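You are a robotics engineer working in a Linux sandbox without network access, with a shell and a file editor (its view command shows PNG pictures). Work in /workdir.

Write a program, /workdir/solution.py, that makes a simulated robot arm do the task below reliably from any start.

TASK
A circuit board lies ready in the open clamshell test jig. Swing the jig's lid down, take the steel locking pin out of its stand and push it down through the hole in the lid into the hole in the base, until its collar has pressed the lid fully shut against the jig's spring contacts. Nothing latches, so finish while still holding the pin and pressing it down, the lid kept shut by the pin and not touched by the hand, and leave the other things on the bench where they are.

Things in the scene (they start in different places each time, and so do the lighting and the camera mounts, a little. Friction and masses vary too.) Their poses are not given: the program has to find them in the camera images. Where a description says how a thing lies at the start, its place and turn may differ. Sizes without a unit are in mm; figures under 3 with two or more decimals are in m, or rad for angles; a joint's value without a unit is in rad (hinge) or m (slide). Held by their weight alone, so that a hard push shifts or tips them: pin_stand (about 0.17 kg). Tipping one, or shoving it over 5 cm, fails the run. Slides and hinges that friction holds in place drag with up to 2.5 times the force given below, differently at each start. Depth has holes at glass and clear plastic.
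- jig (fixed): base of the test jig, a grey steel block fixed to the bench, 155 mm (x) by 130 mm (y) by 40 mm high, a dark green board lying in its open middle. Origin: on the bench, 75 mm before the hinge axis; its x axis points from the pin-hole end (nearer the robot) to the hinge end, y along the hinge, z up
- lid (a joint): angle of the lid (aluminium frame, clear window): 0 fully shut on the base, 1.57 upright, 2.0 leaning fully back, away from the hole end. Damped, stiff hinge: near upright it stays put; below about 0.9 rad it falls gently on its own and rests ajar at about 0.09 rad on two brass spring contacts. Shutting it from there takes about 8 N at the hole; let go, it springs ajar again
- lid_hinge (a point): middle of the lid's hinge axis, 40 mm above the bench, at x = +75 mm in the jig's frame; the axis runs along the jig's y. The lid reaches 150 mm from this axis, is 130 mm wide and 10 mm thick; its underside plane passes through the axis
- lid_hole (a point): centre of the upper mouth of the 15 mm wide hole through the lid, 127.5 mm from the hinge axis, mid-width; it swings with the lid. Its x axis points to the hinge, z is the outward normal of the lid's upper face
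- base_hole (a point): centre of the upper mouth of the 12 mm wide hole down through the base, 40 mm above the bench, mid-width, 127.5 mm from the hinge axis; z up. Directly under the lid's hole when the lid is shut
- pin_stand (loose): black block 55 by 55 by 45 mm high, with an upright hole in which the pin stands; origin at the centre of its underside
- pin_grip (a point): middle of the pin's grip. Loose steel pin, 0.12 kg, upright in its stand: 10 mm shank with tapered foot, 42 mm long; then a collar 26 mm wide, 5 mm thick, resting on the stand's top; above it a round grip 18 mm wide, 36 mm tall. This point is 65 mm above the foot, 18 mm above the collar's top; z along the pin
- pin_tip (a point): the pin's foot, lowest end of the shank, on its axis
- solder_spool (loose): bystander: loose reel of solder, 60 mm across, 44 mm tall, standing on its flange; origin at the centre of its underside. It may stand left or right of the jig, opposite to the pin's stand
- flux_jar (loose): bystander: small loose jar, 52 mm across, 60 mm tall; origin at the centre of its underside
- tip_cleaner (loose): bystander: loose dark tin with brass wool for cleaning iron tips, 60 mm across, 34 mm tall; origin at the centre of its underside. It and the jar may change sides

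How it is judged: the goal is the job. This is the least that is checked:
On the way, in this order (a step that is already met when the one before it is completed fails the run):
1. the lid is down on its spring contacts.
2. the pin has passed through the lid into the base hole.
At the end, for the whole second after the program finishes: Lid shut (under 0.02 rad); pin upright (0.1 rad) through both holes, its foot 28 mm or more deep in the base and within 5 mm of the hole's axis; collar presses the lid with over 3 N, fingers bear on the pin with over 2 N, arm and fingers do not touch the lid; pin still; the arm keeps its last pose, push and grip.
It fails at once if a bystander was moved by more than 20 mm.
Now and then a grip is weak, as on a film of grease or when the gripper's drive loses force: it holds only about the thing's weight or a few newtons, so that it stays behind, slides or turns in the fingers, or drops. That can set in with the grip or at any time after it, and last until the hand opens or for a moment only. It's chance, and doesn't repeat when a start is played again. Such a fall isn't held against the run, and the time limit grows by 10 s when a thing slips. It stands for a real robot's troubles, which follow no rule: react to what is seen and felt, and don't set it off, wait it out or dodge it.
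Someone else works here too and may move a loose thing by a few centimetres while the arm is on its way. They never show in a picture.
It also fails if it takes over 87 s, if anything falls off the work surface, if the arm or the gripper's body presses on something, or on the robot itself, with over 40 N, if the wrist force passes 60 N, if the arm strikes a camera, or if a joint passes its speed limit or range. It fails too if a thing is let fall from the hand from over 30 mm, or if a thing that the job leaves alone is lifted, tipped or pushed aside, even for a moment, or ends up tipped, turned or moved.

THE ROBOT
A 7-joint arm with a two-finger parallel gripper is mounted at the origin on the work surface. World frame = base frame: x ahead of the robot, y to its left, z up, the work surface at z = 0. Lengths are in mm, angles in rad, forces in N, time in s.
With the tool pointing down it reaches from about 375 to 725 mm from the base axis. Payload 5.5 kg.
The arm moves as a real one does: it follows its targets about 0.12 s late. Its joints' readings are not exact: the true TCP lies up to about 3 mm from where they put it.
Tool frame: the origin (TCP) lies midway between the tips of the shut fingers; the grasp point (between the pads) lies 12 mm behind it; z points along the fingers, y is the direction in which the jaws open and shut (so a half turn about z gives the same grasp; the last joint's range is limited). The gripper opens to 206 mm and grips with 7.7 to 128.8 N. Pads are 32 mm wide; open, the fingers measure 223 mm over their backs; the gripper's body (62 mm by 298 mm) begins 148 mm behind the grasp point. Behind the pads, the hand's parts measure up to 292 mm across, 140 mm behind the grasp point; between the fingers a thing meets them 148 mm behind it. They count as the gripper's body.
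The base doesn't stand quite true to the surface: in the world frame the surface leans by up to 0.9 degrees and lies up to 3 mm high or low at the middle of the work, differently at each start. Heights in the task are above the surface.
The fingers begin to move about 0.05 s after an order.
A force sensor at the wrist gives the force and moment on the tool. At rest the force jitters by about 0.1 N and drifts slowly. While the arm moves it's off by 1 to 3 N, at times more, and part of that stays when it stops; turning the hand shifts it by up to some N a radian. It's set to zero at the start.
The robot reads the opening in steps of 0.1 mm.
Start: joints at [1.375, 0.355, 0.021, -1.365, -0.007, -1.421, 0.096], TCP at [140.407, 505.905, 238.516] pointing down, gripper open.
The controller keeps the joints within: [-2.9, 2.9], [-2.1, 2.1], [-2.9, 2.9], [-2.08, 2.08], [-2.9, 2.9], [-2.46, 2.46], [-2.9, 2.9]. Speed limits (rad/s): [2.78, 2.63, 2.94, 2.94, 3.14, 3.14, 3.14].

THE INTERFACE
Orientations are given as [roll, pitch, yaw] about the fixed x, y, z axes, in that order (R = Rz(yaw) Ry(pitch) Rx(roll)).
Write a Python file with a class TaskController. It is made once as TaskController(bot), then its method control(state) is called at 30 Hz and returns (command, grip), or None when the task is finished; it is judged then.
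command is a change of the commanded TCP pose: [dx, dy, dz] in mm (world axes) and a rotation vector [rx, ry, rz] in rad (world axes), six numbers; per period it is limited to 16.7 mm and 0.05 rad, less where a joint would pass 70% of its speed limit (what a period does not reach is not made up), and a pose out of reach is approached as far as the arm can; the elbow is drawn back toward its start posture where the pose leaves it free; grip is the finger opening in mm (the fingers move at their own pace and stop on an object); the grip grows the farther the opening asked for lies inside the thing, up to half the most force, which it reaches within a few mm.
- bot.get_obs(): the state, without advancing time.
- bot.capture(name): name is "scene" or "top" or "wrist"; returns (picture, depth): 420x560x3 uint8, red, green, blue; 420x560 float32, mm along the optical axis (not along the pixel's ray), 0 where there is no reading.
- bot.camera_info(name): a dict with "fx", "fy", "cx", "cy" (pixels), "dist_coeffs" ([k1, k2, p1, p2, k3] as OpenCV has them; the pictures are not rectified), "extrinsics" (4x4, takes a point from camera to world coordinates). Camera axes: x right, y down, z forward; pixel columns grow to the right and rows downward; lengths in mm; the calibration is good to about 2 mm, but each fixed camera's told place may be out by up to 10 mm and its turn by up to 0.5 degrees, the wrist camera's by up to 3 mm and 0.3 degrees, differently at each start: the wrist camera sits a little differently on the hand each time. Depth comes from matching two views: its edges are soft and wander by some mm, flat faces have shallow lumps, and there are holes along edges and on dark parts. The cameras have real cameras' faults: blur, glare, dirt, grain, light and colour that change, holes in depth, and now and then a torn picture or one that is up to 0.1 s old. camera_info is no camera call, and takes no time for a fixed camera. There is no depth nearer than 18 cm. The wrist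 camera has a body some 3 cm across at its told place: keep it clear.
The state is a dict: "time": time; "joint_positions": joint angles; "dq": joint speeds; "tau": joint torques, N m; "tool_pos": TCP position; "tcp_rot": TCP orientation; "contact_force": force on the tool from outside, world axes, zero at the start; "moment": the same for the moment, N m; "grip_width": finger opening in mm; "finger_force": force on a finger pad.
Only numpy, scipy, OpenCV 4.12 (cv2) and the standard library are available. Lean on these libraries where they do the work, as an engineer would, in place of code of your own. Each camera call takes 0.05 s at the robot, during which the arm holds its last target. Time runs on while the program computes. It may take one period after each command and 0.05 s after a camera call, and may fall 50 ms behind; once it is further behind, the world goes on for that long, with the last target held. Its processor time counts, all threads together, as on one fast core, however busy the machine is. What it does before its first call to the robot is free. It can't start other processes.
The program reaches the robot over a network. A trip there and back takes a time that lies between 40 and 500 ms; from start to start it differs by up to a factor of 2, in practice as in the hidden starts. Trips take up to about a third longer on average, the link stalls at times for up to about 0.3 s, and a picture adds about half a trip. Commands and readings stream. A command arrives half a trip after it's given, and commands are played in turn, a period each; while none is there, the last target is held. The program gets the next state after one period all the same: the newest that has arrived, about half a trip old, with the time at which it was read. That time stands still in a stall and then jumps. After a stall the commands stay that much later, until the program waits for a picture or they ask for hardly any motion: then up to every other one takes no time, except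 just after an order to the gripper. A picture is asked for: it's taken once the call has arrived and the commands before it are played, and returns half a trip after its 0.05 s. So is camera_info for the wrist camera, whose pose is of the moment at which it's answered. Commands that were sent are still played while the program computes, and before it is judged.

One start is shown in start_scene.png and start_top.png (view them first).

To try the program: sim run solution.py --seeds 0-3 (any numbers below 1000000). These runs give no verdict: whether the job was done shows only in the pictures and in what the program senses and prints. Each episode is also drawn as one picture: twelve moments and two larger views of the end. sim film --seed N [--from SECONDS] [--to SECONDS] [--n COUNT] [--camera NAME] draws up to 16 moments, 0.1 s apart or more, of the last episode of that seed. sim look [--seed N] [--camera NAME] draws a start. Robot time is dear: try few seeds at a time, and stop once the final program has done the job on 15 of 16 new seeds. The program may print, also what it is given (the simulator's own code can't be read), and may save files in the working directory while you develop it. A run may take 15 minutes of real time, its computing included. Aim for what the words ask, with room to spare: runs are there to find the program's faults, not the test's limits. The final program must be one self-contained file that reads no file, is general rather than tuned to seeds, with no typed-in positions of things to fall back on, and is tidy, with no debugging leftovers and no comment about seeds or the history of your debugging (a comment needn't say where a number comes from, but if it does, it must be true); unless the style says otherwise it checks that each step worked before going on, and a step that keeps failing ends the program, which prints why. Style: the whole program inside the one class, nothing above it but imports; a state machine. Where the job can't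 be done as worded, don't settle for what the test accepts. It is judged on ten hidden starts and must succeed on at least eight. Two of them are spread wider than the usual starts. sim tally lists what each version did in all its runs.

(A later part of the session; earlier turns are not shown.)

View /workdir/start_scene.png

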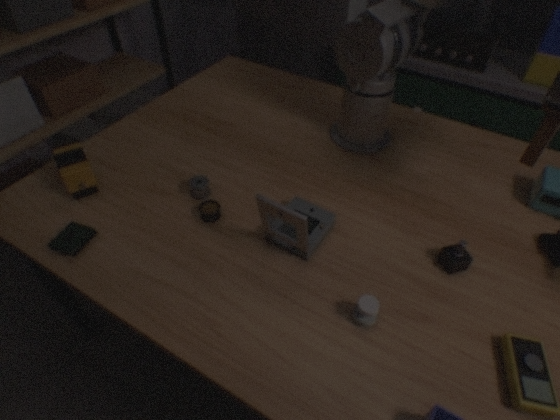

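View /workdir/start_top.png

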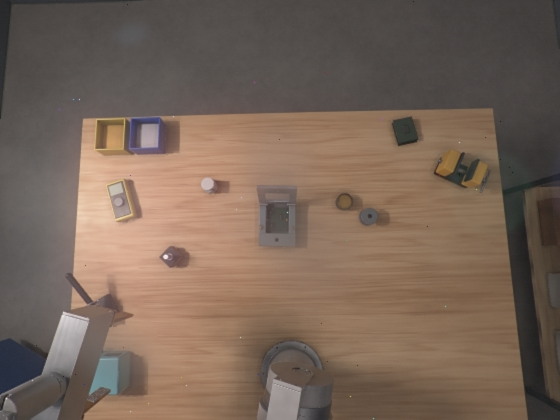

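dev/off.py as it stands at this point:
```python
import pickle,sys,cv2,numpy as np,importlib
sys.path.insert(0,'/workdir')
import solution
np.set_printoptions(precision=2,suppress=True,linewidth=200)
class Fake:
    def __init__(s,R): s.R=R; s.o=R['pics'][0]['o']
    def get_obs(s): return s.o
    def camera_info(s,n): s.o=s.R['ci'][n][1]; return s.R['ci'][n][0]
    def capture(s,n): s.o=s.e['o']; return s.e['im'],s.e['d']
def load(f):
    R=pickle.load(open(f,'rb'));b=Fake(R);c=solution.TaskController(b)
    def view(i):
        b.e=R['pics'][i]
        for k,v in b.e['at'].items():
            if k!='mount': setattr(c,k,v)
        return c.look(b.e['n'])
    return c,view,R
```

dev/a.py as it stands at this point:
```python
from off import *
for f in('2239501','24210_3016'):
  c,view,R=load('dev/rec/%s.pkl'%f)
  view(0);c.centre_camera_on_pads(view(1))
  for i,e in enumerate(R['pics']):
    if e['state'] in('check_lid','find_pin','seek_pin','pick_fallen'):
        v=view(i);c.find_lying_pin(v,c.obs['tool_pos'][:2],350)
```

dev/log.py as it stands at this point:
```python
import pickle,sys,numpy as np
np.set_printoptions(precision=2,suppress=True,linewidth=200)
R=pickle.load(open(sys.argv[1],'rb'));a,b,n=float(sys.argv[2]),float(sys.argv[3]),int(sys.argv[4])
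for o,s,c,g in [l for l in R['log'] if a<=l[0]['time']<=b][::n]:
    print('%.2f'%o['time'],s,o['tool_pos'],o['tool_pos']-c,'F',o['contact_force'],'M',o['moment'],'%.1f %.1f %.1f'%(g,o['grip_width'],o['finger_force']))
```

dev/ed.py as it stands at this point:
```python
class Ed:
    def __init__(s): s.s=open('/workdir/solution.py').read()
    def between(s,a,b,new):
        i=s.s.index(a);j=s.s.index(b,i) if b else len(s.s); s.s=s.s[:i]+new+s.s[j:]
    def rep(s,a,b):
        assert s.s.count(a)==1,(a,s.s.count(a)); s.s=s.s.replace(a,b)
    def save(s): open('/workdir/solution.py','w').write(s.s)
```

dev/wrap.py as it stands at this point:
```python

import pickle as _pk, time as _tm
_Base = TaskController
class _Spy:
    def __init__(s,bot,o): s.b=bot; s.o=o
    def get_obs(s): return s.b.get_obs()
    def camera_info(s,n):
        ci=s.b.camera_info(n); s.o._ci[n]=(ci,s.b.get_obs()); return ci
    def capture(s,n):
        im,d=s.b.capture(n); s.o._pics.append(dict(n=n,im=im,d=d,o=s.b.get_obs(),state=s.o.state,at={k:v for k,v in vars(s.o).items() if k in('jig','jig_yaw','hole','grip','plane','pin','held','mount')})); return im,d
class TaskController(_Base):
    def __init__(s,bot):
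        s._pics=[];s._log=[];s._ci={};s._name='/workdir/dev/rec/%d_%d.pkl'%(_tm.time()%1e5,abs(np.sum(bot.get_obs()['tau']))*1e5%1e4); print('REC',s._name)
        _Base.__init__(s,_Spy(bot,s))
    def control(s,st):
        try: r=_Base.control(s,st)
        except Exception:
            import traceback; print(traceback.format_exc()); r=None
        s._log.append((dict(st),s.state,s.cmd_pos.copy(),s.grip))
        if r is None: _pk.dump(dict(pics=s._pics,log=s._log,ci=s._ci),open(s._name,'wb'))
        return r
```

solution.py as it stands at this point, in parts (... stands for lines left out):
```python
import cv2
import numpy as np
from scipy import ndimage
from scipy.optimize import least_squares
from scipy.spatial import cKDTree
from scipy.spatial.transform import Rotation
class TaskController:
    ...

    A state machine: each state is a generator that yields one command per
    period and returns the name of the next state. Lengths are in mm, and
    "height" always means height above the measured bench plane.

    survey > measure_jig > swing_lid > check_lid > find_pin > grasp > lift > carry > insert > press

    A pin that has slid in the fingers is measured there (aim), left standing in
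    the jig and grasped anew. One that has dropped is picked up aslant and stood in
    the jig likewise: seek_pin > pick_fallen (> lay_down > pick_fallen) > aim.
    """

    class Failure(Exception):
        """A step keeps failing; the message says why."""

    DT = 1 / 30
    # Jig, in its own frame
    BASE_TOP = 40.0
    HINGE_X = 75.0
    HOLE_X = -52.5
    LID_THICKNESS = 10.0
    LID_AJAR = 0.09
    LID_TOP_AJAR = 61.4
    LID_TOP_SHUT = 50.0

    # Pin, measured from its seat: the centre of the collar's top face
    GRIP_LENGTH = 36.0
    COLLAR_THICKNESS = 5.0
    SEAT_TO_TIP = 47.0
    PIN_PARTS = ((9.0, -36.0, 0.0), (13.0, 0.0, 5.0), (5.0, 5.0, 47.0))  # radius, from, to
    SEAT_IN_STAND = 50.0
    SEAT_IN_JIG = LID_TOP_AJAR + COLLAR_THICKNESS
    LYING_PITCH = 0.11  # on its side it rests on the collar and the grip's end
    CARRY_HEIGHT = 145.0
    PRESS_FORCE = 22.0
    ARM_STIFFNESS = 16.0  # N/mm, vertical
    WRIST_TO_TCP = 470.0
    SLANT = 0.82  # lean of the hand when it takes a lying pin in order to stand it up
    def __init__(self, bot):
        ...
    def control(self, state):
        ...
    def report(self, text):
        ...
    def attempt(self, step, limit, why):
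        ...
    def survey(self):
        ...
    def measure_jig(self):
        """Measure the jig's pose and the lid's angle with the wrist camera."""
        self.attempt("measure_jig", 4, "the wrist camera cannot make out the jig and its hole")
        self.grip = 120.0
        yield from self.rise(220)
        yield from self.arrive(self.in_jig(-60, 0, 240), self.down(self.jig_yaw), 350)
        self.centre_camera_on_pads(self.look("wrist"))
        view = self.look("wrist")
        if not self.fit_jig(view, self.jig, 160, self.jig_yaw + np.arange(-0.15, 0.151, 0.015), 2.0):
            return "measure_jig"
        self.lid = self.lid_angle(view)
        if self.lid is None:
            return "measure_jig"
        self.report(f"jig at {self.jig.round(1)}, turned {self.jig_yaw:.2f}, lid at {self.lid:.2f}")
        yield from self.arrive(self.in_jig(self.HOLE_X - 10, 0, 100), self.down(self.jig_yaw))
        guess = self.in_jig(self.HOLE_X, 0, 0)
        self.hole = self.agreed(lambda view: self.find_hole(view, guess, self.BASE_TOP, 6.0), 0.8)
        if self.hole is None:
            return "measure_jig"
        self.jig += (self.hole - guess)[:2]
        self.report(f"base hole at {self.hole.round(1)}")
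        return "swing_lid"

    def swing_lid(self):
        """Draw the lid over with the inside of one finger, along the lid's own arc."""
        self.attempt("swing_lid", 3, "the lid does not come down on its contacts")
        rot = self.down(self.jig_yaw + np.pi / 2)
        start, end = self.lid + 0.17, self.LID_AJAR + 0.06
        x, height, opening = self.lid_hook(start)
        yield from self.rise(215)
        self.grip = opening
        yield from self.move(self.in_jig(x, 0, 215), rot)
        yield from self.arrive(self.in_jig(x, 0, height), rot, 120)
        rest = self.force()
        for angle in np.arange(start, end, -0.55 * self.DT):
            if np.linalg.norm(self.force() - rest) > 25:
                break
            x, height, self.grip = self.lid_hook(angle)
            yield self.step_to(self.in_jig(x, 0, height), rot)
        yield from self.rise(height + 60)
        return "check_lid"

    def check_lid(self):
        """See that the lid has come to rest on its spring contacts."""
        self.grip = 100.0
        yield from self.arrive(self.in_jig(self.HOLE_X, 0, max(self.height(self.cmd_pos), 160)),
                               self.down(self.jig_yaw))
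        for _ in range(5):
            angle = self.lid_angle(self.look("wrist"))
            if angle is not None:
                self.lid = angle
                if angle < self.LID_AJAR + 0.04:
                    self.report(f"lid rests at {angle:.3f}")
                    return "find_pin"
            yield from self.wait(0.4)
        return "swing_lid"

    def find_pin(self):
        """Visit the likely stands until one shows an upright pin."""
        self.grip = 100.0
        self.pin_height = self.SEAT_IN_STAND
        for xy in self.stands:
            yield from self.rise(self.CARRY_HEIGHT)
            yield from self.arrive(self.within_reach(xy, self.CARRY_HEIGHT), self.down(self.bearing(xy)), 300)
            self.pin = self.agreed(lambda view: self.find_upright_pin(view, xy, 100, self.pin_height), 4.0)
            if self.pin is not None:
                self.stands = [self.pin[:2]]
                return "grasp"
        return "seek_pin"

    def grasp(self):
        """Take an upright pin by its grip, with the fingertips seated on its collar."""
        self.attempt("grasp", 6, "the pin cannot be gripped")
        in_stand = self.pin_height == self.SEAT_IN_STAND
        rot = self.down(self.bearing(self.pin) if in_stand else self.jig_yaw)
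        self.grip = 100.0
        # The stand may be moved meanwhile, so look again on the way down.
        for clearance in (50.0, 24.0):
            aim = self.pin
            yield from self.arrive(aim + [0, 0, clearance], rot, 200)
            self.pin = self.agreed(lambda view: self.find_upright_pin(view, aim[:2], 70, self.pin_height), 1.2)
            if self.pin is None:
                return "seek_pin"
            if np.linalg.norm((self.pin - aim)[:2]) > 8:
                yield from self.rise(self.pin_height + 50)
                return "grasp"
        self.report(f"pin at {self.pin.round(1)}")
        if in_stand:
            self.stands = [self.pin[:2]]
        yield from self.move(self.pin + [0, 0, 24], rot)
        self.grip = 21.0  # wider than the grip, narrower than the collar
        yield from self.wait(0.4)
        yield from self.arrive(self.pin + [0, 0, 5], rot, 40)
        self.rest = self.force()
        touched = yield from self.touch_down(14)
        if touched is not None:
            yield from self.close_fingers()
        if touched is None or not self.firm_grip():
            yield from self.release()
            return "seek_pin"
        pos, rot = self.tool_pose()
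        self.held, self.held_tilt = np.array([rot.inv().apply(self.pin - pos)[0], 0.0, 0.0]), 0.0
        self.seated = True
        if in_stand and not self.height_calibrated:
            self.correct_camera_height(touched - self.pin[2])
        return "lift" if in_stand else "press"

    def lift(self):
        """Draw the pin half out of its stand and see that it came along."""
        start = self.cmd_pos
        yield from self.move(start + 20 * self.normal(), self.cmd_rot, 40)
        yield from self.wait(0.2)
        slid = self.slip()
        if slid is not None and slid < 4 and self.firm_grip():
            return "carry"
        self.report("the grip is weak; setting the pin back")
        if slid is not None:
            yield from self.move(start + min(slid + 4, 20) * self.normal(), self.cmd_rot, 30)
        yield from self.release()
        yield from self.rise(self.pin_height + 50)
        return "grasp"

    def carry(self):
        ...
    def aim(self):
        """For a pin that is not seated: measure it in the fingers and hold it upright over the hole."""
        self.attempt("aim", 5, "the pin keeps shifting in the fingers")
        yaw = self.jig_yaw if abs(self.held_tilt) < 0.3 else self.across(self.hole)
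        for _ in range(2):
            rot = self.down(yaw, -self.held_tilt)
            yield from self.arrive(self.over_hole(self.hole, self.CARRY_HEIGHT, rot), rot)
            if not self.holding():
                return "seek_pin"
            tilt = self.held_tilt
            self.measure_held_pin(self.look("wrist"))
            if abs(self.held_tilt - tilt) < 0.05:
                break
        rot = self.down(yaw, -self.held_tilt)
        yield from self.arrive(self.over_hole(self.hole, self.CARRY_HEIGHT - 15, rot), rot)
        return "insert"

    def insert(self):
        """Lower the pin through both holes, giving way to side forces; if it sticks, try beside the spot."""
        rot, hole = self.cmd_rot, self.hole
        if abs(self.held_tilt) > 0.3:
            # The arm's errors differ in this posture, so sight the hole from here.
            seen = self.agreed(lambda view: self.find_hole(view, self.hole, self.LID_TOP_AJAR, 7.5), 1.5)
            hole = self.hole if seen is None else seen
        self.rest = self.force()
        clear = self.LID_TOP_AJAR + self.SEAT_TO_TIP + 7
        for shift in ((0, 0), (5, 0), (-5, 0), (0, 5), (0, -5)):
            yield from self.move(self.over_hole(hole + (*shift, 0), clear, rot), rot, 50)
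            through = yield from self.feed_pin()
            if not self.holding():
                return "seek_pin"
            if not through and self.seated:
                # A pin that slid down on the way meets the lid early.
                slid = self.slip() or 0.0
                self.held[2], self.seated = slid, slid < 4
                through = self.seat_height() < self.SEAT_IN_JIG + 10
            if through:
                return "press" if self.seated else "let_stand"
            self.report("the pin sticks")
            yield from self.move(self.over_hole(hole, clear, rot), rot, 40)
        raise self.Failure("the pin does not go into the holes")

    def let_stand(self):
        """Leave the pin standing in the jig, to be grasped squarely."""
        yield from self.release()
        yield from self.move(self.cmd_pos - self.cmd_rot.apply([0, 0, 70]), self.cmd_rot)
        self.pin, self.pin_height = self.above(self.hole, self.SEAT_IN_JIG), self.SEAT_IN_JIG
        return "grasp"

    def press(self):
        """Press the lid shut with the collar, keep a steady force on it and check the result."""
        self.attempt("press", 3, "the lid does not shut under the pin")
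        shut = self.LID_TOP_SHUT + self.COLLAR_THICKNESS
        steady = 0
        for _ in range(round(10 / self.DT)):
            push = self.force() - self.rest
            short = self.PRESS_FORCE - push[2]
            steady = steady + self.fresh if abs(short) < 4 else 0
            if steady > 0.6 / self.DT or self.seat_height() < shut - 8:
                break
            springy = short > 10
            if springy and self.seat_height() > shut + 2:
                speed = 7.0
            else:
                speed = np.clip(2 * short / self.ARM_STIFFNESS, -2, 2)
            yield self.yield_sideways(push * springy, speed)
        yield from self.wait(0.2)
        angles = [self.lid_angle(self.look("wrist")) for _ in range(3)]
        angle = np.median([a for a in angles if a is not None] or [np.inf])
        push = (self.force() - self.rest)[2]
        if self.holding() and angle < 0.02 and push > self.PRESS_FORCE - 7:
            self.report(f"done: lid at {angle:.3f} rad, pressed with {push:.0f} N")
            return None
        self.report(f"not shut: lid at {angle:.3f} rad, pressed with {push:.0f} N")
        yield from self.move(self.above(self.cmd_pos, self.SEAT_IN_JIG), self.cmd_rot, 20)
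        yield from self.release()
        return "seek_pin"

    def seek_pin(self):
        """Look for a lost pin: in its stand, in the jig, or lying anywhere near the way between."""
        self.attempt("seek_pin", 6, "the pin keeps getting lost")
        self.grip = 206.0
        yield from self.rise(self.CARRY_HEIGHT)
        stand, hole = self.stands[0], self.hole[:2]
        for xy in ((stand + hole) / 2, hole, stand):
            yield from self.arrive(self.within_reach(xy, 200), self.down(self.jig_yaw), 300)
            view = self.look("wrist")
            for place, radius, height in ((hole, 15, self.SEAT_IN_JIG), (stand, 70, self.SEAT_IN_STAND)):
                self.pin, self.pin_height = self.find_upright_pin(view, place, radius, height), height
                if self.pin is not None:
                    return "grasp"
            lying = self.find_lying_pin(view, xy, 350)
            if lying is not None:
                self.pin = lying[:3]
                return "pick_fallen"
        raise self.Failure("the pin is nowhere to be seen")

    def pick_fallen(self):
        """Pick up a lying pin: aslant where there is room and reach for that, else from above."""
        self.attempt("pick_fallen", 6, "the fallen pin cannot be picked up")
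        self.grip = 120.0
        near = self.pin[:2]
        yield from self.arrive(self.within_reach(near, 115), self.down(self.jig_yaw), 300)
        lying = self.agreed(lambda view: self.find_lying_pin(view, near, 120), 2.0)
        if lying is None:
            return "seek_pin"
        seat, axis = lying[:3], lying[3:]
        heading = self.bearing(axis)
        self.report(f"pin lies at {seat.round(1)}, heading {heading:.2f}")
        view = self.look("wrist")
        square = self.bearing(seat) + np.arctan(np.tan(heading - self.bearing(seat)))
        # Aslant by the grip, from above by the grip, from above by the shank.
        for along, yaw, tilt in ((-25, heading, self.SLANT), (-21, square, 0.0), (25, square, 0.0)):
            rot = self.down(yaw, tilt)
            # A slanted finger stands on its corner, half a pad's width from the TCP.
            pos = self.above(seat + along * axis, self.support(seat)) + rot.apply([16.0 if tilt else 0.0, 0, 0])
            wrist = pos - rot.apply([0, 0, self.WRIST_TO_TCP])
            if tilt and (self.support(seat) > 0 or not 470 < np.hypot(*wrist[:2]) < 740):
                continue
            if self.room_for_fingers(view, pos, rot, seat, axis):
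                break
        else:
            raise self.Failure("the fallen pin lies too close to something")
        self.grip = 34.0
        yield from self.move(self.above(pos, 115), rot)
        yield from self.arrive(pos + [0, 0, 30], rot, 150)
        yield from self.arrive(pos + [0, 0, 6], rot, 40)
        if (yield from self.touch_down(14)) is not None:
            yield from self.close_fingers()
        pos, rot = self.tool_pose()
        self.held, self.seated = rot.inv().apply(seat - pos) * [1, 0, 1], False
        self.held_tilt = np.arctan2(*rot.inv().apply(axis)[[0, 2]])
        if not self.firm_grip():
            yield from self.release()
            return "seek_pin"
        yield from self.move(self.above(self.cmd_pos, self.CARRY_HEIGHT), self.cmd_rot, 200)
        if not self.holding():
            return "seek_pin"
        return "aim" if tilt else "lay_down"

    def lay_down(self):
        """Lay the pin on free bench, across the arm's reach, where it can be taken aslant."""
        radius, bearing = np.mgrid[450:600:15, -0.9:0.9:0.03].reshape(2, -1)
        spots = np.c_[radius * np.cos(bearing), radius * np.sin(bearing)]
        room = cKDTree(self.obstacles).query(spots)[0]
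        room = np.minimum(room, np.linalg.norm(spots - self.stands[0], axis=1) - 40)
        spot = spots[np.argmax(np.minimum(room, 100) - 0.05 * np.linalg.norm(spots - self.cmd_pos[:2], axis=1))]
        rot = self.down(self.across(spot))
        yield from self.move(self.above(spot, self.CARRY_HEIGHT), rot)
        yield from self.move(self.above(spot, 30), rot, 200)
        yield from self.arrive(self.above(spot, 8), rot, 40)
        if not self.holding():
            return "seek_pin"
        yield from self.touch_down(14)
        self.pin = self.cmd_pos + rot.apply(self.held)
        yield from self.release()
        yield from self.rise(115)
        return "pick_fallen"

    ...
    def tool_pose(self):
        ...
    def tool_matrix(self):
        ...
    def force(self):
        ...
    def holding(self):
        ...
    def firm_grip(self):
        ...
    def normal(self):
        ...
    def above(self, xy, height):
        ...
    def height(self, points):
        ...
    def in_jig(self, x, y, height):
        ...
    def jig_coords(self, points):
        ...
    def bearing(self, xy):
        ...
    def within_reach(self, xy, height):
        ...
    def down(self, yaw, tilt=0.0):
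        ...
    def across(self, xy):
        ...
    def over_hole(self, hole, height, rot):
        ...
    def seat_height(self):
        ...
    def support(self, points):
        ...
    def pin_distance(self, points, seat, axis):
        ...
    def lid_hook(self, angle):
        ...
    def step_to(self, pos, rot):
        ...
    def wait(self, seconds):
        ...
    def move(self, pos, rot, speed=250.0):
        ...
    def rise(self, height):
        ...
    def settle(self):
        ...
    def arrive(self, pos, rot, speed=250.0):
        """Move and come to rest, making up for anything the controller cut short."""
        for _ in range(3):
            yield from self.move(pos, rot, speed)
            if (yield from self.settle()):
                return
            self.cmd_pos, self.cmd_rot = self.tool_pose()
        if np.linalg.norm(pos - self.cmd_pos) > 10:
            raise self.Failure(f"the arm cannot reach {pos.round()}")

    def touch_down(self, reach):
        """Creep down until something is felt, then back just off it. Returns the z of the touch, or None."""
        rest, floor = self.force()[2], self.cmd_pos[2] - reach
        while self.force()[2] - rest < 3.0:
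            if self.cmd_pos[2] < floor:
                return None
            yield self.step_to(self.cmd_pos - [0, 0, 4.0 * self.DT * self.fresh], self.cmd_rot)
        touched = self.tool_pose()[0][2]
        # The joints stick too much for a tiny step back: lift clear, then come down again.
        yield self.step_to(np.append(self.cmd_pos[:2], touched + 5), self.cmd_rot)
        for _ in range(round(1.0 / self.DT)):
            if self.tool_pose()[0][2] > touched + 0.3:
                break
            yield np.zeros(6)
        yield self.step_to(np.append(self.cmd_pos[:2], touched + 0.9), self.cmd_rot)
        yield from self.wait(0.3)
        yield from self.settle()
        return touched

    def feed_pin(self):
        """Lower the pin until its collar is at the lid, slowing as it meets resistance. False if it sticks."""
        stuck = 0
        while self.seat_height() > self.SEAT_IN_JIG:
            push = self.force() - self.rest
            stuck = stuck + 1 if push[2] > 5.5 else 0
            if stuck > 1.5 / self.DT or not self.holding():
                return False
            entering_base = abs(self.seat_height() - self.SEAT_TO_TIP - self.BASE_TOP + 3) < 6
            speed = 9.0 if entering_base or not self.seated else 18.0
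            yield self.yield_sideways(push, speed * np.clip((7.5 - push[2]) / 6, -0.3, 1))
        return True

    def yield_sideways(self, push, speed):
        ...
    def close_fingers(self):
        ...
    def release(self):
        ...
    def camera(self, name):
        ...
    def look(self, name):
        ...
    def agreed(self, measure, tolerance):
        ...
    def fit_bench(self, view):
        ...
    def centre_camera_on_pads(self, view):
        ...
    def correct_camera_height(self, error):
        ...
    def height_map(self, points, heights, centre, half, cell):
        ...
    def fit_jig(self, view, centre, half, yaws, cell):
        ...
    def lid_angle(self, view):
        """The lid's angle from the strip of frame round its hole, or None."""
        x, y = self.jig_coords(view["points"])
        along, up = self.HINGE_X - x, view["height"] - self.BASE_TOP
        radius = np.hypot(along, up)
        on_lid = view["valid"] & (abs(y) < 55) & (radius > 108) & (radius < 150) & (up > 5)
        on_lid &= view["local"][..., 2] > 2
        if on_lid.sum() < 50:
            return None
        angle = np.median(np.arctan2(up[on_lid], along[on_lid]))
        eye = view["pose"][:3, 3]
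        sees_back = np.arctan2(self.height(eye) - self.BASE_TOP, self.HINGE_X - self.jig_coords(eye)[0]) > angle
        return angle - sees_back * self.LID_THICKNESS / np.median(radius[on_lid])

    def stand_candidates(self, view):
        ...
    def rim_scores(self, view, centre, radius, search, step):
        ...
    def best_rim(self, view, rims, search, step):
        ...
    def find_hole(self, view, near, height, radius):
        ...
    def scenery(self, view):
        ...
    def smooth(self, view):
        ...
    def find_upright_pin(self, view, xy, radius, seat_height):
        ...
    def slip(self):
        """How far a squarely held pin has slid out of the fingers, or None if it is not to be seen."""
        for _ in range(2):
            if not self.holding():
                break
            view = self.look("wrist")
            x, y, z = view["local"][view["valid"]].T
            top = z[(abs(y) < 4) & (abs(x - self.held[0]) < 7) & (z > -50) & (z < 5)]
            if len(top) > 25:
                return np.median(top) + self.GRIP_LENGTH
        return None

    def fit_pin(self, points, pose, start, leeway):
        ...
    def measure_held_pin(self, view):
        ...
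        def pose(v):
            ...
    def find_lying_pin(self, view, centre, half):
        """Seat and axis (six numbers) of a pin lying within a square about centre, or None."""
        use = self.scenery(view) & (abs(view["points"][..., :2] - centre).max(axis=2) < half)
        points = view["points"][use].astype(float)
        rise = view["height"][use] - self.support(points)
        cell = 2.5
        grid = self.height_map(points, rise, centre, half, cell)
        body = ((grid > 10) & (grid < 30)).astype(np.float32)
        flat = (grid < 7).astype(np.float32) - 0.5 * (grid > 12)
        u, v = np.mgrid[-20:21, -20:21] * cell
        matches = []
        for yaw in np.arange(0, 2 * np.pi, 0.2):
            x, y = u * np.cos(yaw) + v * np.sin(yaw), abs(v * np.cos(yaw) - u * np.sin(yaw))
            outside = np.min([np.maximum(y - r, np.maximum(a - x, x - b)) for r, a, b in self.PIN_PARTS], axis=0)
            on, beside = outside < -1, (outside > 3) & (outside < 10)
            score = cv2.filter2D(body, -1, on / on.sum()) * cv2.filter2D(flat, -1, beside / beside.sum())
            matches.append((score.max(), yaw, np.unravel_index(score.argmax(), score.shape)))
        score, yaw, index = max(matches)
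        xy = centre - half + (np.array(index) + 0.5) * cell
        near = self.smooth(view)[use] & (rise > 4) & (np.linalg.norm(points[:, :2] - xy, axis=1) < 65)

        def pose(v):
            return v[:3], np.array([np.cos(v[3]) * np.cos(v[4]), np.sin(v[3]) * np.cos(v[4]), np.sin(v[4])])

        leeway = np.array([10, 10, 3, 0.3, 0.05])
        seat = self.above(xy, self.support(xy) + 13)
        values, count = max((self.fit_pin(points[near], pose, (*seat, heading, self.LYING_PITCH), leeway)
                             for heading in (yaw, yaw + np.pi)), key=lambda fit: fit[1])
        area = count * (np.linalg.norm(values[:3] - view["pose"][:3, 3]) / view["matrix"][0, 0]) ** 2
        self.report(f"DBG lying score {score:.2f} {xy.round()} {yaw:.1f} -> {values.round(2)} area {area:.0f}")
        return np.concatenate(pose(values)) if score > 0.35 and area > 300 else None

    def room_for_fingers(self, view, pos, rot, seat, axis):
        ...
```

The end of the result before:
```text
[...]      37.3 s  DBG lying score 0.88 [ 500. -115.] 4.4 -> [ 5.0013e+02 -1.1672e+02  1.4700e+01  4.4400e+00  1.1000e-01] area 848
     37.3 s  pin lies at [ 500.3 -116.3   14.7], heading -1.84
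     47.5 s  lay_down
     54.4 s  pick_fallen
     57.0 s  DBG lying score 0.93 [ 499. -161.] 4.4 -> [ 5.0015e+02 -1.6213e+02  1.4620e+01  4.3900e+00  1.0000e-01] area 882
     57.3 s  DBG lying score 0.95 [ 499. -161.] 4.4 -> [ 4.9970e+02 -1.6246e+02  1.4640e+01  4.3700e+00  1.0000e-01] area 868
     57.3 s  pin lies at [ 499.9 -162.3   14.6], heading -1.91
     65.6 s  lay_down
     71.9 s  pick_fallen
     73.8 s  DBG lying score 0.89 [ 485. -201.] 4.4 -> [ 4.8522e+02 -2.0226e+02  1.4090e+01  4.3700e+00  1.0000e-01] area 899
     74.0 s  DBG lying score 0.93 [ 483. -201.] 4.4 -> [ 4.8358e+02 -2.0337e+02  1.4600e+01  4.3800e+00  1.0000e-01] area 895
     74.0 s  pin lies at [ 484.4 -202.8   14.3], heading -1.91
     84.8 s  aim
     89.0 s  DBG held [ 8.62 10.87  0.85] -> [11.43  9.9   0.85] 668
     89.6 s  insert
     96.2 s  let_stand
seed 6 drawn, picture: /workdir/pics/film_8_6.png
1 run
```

```bash
cd /workdir; cat > dev/a.py <<'E'
from off import *
ims=[]
for f in('24210_3016','24297_3016'):
  c,view,R=load('dev/rec/%s.pkl'%f)
  view(0);c.camera('wrist');y0=c.cameras['wrist']['pose'][1,3]
  for i,e in enumerate(R['pics']):
    if e['n']=='wrist' and e['state'] in('measure_jig','check_lid','find_pin'):
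        v=view(i);x,y,z=v['local'][v['valid']].T;half=c.obs['grip_width']/2
        pads=[y[(z>-45)&(z<-8)&(abs(x)<9)&(abs(y-s*half)<8)]-s*half for s in(1,-1)]
        print(i,e['state'],half,[(len(p),np.median(p).round(2)) for p in pads],c.obs['tool_pos'],c.find_hole(v,c.in_jig(-52.5,0,0),40,6) if e['state']=='measure_jig' and i>2 else '')
        if i<4: ims.append(e['im'][100:330,100:460,::-1])
cv2.imwrite('dev/v.png',cv2.resize(np.vstack([np.hstack(ims[:3]),np.hstack(ims[3:])]),None,fx=1.7,fy=1.7))
E
python3 dev/a.py; python3 dev/log.py dev/rec/24297_3016.pkl 78 97 10
```

View /workdir/pics/film_8_6.png

```text
1 measure_jig 59.976 [(176, np.float32(1.08)), (396, np.float32(-0.12))] [464.18 -14.42 239.7 ] 
2 measure_jig 59.976 [(152, np.float32(0.71)), (413, np.float32(-0.16))] [464.16 -14.49 239.73] 
3 measure_jig 59.976 [(180, np.float32(0.73)), (392, np.float32(-0.16))] [460.94  -7.5  108.1 ] [475.29 -12.43  47.19]
4 measure_jig 59.976 [(178, np.float32(0.83)), (388, np.float32(-0.15))] [460.83  -7.51 108.06] [474.63 -12.43  47.19]
5 measure_jig 59.976 [(160, np.float32(0.91)), (404, np.float32(-0.16))] [460.83  -7.54 108.07] [474.63 -12.43  47.2 ]
6 check_lid 49.98 [(97, np.float32(0.25)), (347, np.float32(0.01))] [473.86 -11.71 167.61] 
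7 find_pin 49.98 [(93, np.float32(0.14)), (367, np.float32(-0.13))] [ 407.33 -328.76  153.3 ] 
8 find_pin 49.98 [(104, np.float32(-0.24)), (363, np.float32(-0.43))] [ 407.25 -328.85  153.39] 
Traceback (most recent call last):
  File "/workdir/dev/a.py", line 4, in <module>
    c,view,R=load('dev/rec/%s.pkl'%f)
             ~~~~^^^^^^^^^^^^^^^^^^^^
  File "/workdir/dev/off.py", line 11, in load
    R=pickle.load(open(f,'rb'));b=Fake(R);c=solution.TaskController(b)
                  ~~~~^^^^^^^^
FileNotFoundError: [Errno 2] No such file or directory: 'dev/rec/24297_3016.pkl'
Traceback (most recent call last):
  File "/workdir/dev/log.py", line 3, in <module>
    R=pickle.load(open(sys.argv[1],'rb'));a,b,n=float(sys.argv[2]),float(sys.argv[3]),int(sys.argv[4])
                  ~~~~^^^^^^^^^^^^^^^^^^
FileNotFoundError: [Errno 2] No such file or directory: 'dev/rec/24297_3016.pkl'
```

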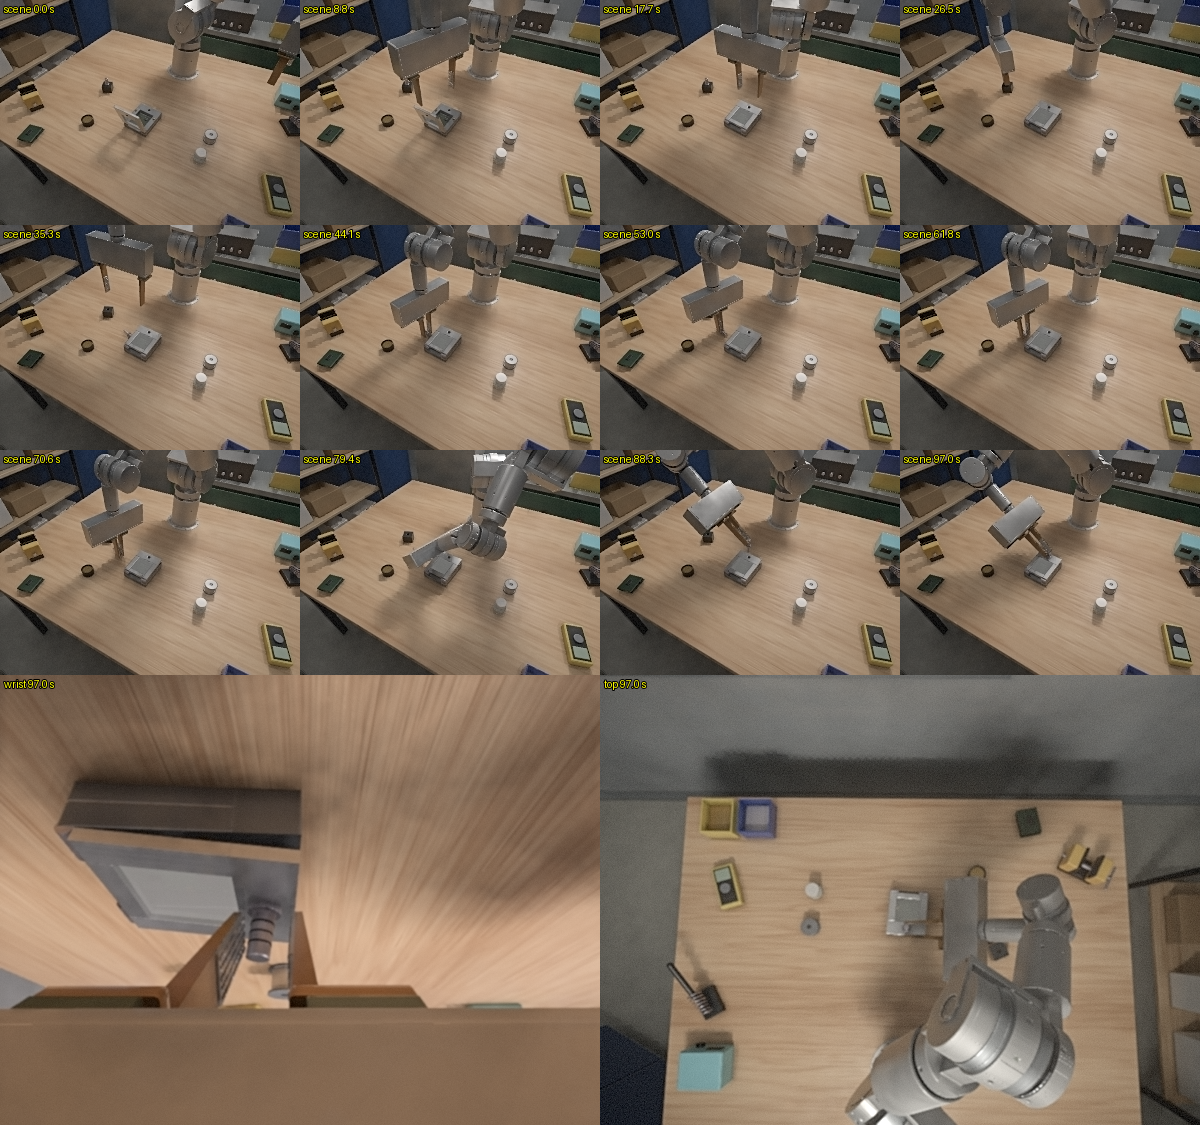

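```bash
cd /workdir; cat > dev/a.py <<'E'
from off import *
ims=[]
for f,idx in(('24210_3016',(3,4,5)),('2239501',(3,4)),('2236715',(2,))):
  c,view,R=load('dev/rec/%s.pkl'%f)
  view(0);c.centre_camera_on_pads(view(1))
  for i in idx:
    v=view(i);g=c.in_jig(-52.5,0,40);h=c.find_hole(v,g,40,6);S=c.rim_scores(v,h,6,14,.33);print(h,c.best_rim(v,[(h,6)],14,.33))
    px=cv2.projectPoints(((h+np.array([[6*np.cos(a),6*np.sin(a),0] for a in np.arange(0,6.28,.5)])-v['pose'][:3,3])@v['pose'][:3,:3]),np.zeros(3),np.zeros(3),v['matrix'],v['distortion'])[0][:,0]
    u,w=px.mean(0).astype(int);im=cv2.resize(v['picture'][w-15:w+15,u-15:u+15,::-1],None,fx=10,fy=10,interpolation=cv2.INTER_CUBIC)
    for p in px: cv2.circle(im,tuple(((p-[u-15,w-15]+.5)*10).astype(int).tolist()),2,(0,0,255),-1)
    ims.append(np.vstack([im,cv2.resize(cv2.applyColorMap((S/S.max()*255).astype(np.uint8),cv2.COLORMAP_TURBO),(300,300))]))
cv2.imwrite('dev/v.png',np.hstack(ims))
E
python3 dev/a.py
```

View /workdir/dev/v.png

```text
[475.29 -12.1   47.19] (array([0., 0., 0.]), np.float64(2.2122263165321168))
[474.3  -11.77  47.19] (array([0., 0., 0.]), np.float64(2.214255368074116))
[474.63 -12.1   47.2 ] (array([0., 0., 0.]), np.float64(2.1576240234469077))
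[493.13  63.49  39.35] (array([0., 0., 0.]), np.float64(3.2498422805954124))
[493.13  63.49  39.38] (array([0., 0., 0.]), np.float64(3.2131367487142195))
[514.43 113.6   42.28] (array([0., 0., 0.]), np.float64(2.915673905458768))
```

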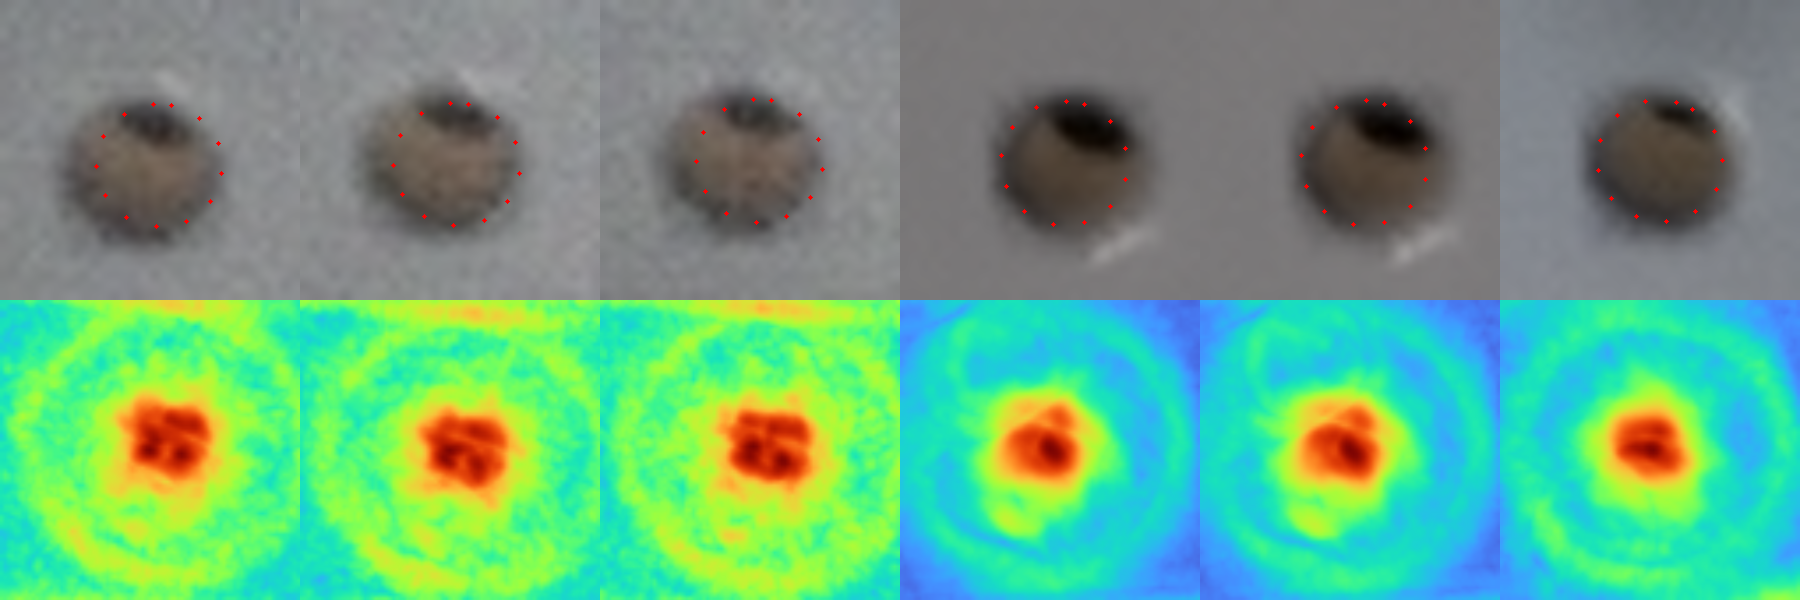

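```bash
cd /workdir; cat > dev/a.py <<'E'
from off import *
for f,idx,H in(('24210_3016',(3,4,5),40),('2239501',(3,4),40),('2236715',(2,),40),('2236715',(4,10),61.4),('24210_3016',(6,),61.4),('2239501',(5+5,),61.4)):
  c,view,R=load('dev/rec/%s.pkl'%f)
  view(0);c.centre_camera_on_pads(view(1))
  for i in idx:
    v=view(i);g=c.in_jig(-52.5,0,H);print(f,i,H)
    for r in np.arange(6,8.1,.5)+(H>40)*1.5:
        s,k=c.best_rim(v,[(g,r)],12,.33);print('   ',r,(g+s)[:2],round(k,2),end='')
    print()
E
python3 dev/a.py
```

```text
24210_3016 3 40
    6.0 [475.29 -12.1 ] 2.14    6.5 [474.63 -10.12] 2.45    7.0 [474.63 -10.12] 2.71    7.5 [474.63 -10.12] 2.74    8.0 [474.3  -10.12] 2.48
24210_3016 4 40
    6.0 [474.3  -11.77] 2.18    6.5 [474.3  -10.45] 2.46    7.0 [474.63 -10.45] 2.65    7.5 [474.63 -10.12] 2.66    8.0 [474.3  -10.12] 2.46
24210_3016 5 40
    6.0 [474.63 -12.1 ] 2.12    6.5 [474.63 -10.45] 2.45    7.0 [474.63 -10.45] 2.68    7.5 [474.63 -10.12] 2.64    8.0 [473.97 -10.12] 2.41
2239501 3 40
    6.0 [493.13  63.49] 3.09    6.5 [492.8   63.16] 3.44    7.0 [492.8   63.16] 3.54    7.5 [492.47  62.5 ] 3.5    8.0 [492.8  62.5] 3.19
2239501 4 40
    6.0 [493.13  63.49] 3.05    6.5 [492.8   63.16] 3.43    7.0 [492.8   62.83] 3.54    7.5 [492.8   62.83] 3.47    8.0 [492.47  62.83] 3.18
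2236715 2 40
    6.0 [514.43 113.6 ] 2.95    6.5 [514.1 113.6] 3.33    7.0 [514.1 113.6] 3.42    7.5 [513.77 113.6 ] 3.36    8.0 [513.77 113.6 ] 3.05
2236715 4 61.4
    7.5 [516.62 113.61] 3.46    8.0 [516.29 113.61] 3.62    8.5 [515.96 113.61] 3.45    9.0 [515.63 113.94] 3.05    9.5 [516.95 112.95] 2.67
2236715 10 61.4
    7.5 [517.28 113.94] 2.64    8.0 [516.95 114.27] 2.57    8.5 [516.29 113.94] 2.44    9.0 [515.63 113.94] 2.28    9.5 [516.62 112.62] 2.03
24210_3016 6 61.4
    7.5 [476.28 -10.78] 3.22    8.0 [475.95 -10.78] 3.56    8.5 [475.62 -10.78] 3.47    9.0 [475.29 -10.78] 3.03    9.5 [477.27 -10.45] 2.4
2239501 10 61.4
    7.5 [493.46  62.17] 4.02    8.0 [493.13  62.17] 4.41    8.5 [493.13  62.17] 4.36    9.0 [493.13  62.5 ] 3.83    9.5 [492.14  61.51] 3.33
```

```bash
cd /workdir; python3 - <<'E'
import sys;sys.path.insert(0,'dev')
from ed import Ed
e=Ed()
e.rep('''    LID_TOP_SHUT = 50.0
''','''    LID_TOP_SHUT = 50.0
    BASE_MOUTH, LID_MOUTH = 7.2, 8.2  # radii of the holes' chamfered mouths
''')
e.rep('self.BASE_TOP, 6.0)','self.BASE_TOP, self.BASE_MOUTH)')
e.rep('''self.in_jig(-60, 0, 240), self.down(self.jig_yaw), 350)''','''self.in_jig(-60, 0, 240), self.down(self.jig_yaw), 450)''')
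e.rep('-0.55 * self.DT','-0.7 * self.DT')
e.between('''        yield from self.rise(height + 60)''','''        for _ in range(5):
            angle''','''        return "check_lid"

    def check_lid(self):
        """See that the lid has come to rest on its spring contacts."""
        yield from self.arrive(self.above(self.cmd_pos, max(self.height(self.cmd_pos) + 40, 130)), self.cmd_rot)
''')
e.rep('''        on_lid &= view["local"][..., 2] > 2
''','')
e.rep('''on_lid = view["valid"] & (abs(y) < 55)''','''on_lid = view["valid"] & (view["local"][..., 2] > 2) & (abs(y) < 55)''')
e.rep(''' & (abs(y) < 55) & (radius > 108) & (radius < 150) & (up > 5)
''',''' & (abs(y) < 55)
        on_lid &= (radius > 108) & (radius < 150) & (up > 5)
''')
e.rep('''            yield from self.rise(self.CARRY_HEIGHT)
            yield from self.arrive(self.within_reach(xy, self.CARRY_HEIGHT), self.down(self.bearing(xy)), 300)''','''            yield from self.arrive(self.within_reach(xy, 115), self.down(self.bearing(xy)), 350)''')
e.between('''        # The stand may be moved meanwhile''','''        self.report(f"pin at''','''        aim = self.pin
        if np.linalg.norm((aim - self.cmd_pos)[:2]) > 25:
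            yield from self.rise(self.pin_height + 50)
            yield from self.arrive(aim + [0, 0, 50], rot)
            aim = self.agreed(lambda view: self.find_upright_pin(view, self.pin[:2], 70, self.pin_height), 3.0)
            if aim is None:
                return "seek_pin"
        # The stand may be moved meanwhile, so look once more with the open jaws already round the pin.
        yield from self.arrive(aim + [0, 0, 24], rot, 200)
        self.pin = self.agreed(lambda view: self.find_upright_pin(view, aim[:2], 70, self.pin_height), 1.2)
        if self.pin is None:
            return "seek_pin"
        if np.linalg.norm((self.pin - aim)[:2]) > 8:
            return "grasp"
''')
e.rep('''self.pin + [0, 0, 5], rot, 40)''','''self.pin + [0, 0, 2.5 if self.height_calibrated else 4.5], rot, 50)''')
e.rep('''        if touched is not None:
            yield from self.close_fingers()''','''        if touched is not None:
            yield from self.ease_off(touched)
            yield from self.close_fingers()''')
e.rep('''        yield from self.release()
        yield from self.rise(self.pin_height + 50)
        return "grasp"''','''        yield from self.release()
        return "grasp"''')
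e.rep('''"""Creep down until something is felt, then back just off it. Returns the z of the touch, or None."""''','''"""Creep down until something is felt. Returns the TCP's z at the touch, or None."""''')
e.rep('4.0 * self.DT * self.fresh','4.5 * self.DT * self.fresh')
e.rep('''        # The joints stick too much for a tiny step back: lift clear, then come down again.
''','''        yield self.step_to(np.append(self.cmd_pos[:2], touched), self.cmd_rot)
        return touched

    def ease_off(self, touched):
        """Stop just short of a touch. The joints stick too much for a tiny step back, so overdo it first."""
''')
e.rep('''        yield from self.settle()
        return touched
''','''        yield from self.settle()
''')
# aim / insert / press
e.between('''        for _ in range(2):
            rot = self.down(yaw, -self.held_tilt)''','''    def insert''','''        for _ in range(3):
            rot, tilt = self.down(yaw, -self.held_tilt), self.held_tilt
            yield from self.arrive(self.over_hole(self.hole, self.CARRY_HEIGHT - 10, rot), rot)
            if not self.holding():
                return "seek_pin"
            self.measure_held_pin(self.look("wrist"))
            if abs(self.held_tilt - tilt) < 0.03:
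                break
        return "insert"

''')
e.rep('''        if abs(self.held_tilt) > 0.3:
            # The arm's''','''        aslant = abs(self.held_tilt) > 0.3
        if aslant:
            # The arm's''')
e.rep('''seen = self.agreed(lambda view: self.find_hole(view, self.hole, self.LID_TOP_AJAR, 7.5), 1.5)
            hole = self.hole if seen is None else seen''','''seen = self.agreed(lambda view: self.find_hole(view, self.hole, self.LID_TOP_AJAR, self.LID_MOUTH), 1.5)
            self.report(f"DBG hole {self.hole} {seen}")
            hole = self.hole if seen is None else seen''')
e.rep('return "press" if self.seated else "let_stand"','return "press" if self.seated or aslant else "let_stand"')
e.rep('speed = 9.0 if entering_base or not self.seated else 18.0','speed = 10.0 if entering_base else 20.0 if self.seated else 14.0')
e.rep('''self.cmd_rot.apply([0, 0, 70]), self.cmd_rot)
''','''self.cmd_rot.apply([0, 0, 70]), self.cmd_rot)
        yield from self.arrive(self.above(self.hole, self.SEAT_IN_JIG + 50), self.down(self.jig_yaw))
''')
e.rep('''        yield from self.move(self.above(self.cmd_pos, self.SEAT_IN_JIG), self.cmd_rot, 20)
        yield from self.release()
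        return "seek_pin"''','''        yield from self.move(self.cmd_pos + (self.SEAT_IN_JIG - shut) * self.normal(), self.cmd_rot, 20)
        return "let_stand"''')
e.between('''        yield from self.move(self.above(pos, 115), rot)''','''        pos, rot = self.tool_pose()
        self.held, self.seated = rot''','''        yield from self.move(self.above(pos, self.support(seat) + 80), rot)
        yield from self.move(pos + [0, 0, 28], rot, 150)
        yield from self.arrive(pos + [0, 0, 4.5], rot, 50)
        if tilt:
            # Only the pads' corners reach the pin, so go as low as the bench allows.
            self.report(f"DBG touch {(yield from self.touch_down(10))} {pos}")
        yield from self.close_fingers()
''')
e.rep('self.within_reach(near, 115), self.down(self.jig_yaw), 300)','self.within_reach(near, 115), self.cmd_rot, 300)')
e.rep('''self.move(self.above(self.cmd_pos, self.CARRY_HEIGHT), self.cmd_rot, 200)''','''self.rise(self.CARRY_HEIGHT if tilt else 100)''')
e.between('''        yield from self.move(self.above(spot, self.CARRY_HEIGHT), rot)''','''        self.pin = self.cmd_pos + rot''','''        axis = np.array([np.sin(self.held_tilt), 0, np.cos(self.held_tilt)])
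        spot = spot - rot.apply(self.held - 25 * axis)[:2]
        yield from self.move(self.above(spot, 100), rot)
        yield from self.move(self.above(spot, 30), rot, 200)
        yield from self.arrive(self.above(spot, 9), rot, 50)
        if not self.holding():
            return "seek_pin"
''')
e.rep('''        yield from self.release()
        yield from self.rise(115)
''','''        yield from self.release()
        yield from self.rise(70)
''')
e.rep('score > 0.35 and area > 300','score > 0.55 and 300 < area < 1300')
e.rep('''    A pin that has slid in the fingers is measured there (aim), left standing in
    the jig and grasped anew. One that has dropped is picked up aslant and stood in
    the jig likewise: seek_pin > pick_fallen (> lay_down > pick_fallen) > aim.''','''    A pin that has slid in the fingers:  aim > insert > let_stand > grasp > press
    A pin that has dropped:  seek_pin > pick_fallen (> lay_down > pick_fallen) > aim > insert > press''')
e.save()
E
sed -i "s/if r is None: _pk/if r is None or (st['time']>93 and not hasattr(s,'_d') and not setattr(s,'_d',1)): _pk/" dev/wrap.py
(cat solution.py dev/wrap.py dev/drop.py; echo FRAC=0.3) > dev/run.py; sim run dev/run.py --seeds 7-8
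```

```text
seed 7: ran (62.74 s, 1.07 s of it while the program computed)
  peaks (forces smoothed over 0.04 s; joint_speed as a share of its limit): {'wrist_N': 32.93, 'joint_speed': 0.43}
  printed:
    REC /workdir/dev/rec/24440_2528.pkl
      0.1 s  measure_jig
      3.5 s  jig at [467.  21.], turned -0.16, lid at 1.72
      5.2 s  base hole at [420.2  30.6  41.9]
      5.2 s  swing_lid
     11.4 s  check_lid
     13.1 s  lid rests at 0.097
     13.1 s  find_pin
     16.5 s  grasp
     17.9 s  pin at [ 484.2 -294.6   48.6]
     22.7 s  lift
     24.0 s  carry
    TEST DROP 25.3167
     27.0 s  seek_pin
     28.5 s  DBG lying score 0.78 [431. -98.] 4.8 -> [ 4.2975e+02 -9.9620e+01  1.0990e+01  4.8800e+00  1.0000e-01] area 810
     28.5 s  pick_fallen
     30.3 s  DBG lying score 0.90 [431. -98.] 4.8 -> [ 4.3131e+02 -9.7890e+01  1.1000e+01  4.9000e+00  1.0000e-01] area 757
     30.5 s  DBG lying score 0.82 [431. -98.] 4.8 -> [ 4.3083e+02 -9.7150e+01  1.1160e+01  4.9100e+00  9.0000e-02] area 719
     30.5 s  pin lies at [431.1 -97.5  11.1], heading -1.38
     34.8 s  lay_down
     38.7 s  pick_fallen
     40.1 s  DBG lying score 0.94 [ 419. -168.] 4.4 -> [ 4.1721e+02 -1.6912e+02  1.0440e+01  4.4000e+00  9.0000e-02] area 814
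     40.3 s  DBG lying score 0.96 [ 419. -166.] 4.4 -> [ 4.1729e+02 -1.6935e+02  1.0590e+01  4.4000e+00  9.0000e-02] area 852
     40.3 s  pin lies at [ 417.2 -169.2   10.5], heading -1.88
     45.2 s  DBG touch 11.126277687414886 [ 421.50647894 -156.06473564    9.9166208 ]
     46.6 s  aim
     51.1 s  DBG held [ 9.63 10.33  0.85] -> [11.15  8.84  0.85] 603
     51.1 s  insert
     51.3 s  DBG hole [420.16303634  30.61324738  40.42380363] [419.50303634  30.28324738  61.0132434 ]
     56.0 s  press
     61.3 s  done: lid at 0.013 rad, pressed with 21 N
seed 8: ran (32.91 s, 0.21 s of it while the program computed)
  peaks (forces smoothed over 0.04 s; joint_speed as a share of its limit): {'wrist_N': 4.52, 'joint_speed': 0.4}
  printed:
    REC /workdir/dev/rec/24440_7900.pkl
      0.1 s  measure_jig
      3.7 s  jig at [571. 153.], turned 0.17, lid at 1.89
      6.2 s  base hole at [523.9 144.4  40.6]
      6.2 s  swing_lid
     13.0 s  check_lid
     17.2 s  swing_lid
     20.4 s  check_lid
     24.4 s  swing_lid
     27.6 s  check_lid
     31.6 s  swing_lid
     31.6 s  giving up in swing_lid: the lid does not come down on its contacts
seed 7 drawn, picture: /workdir/pics/film_10_7.png
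seed 8 drawn, picture: /workdir/pics/film_10_8.png
2 run
```

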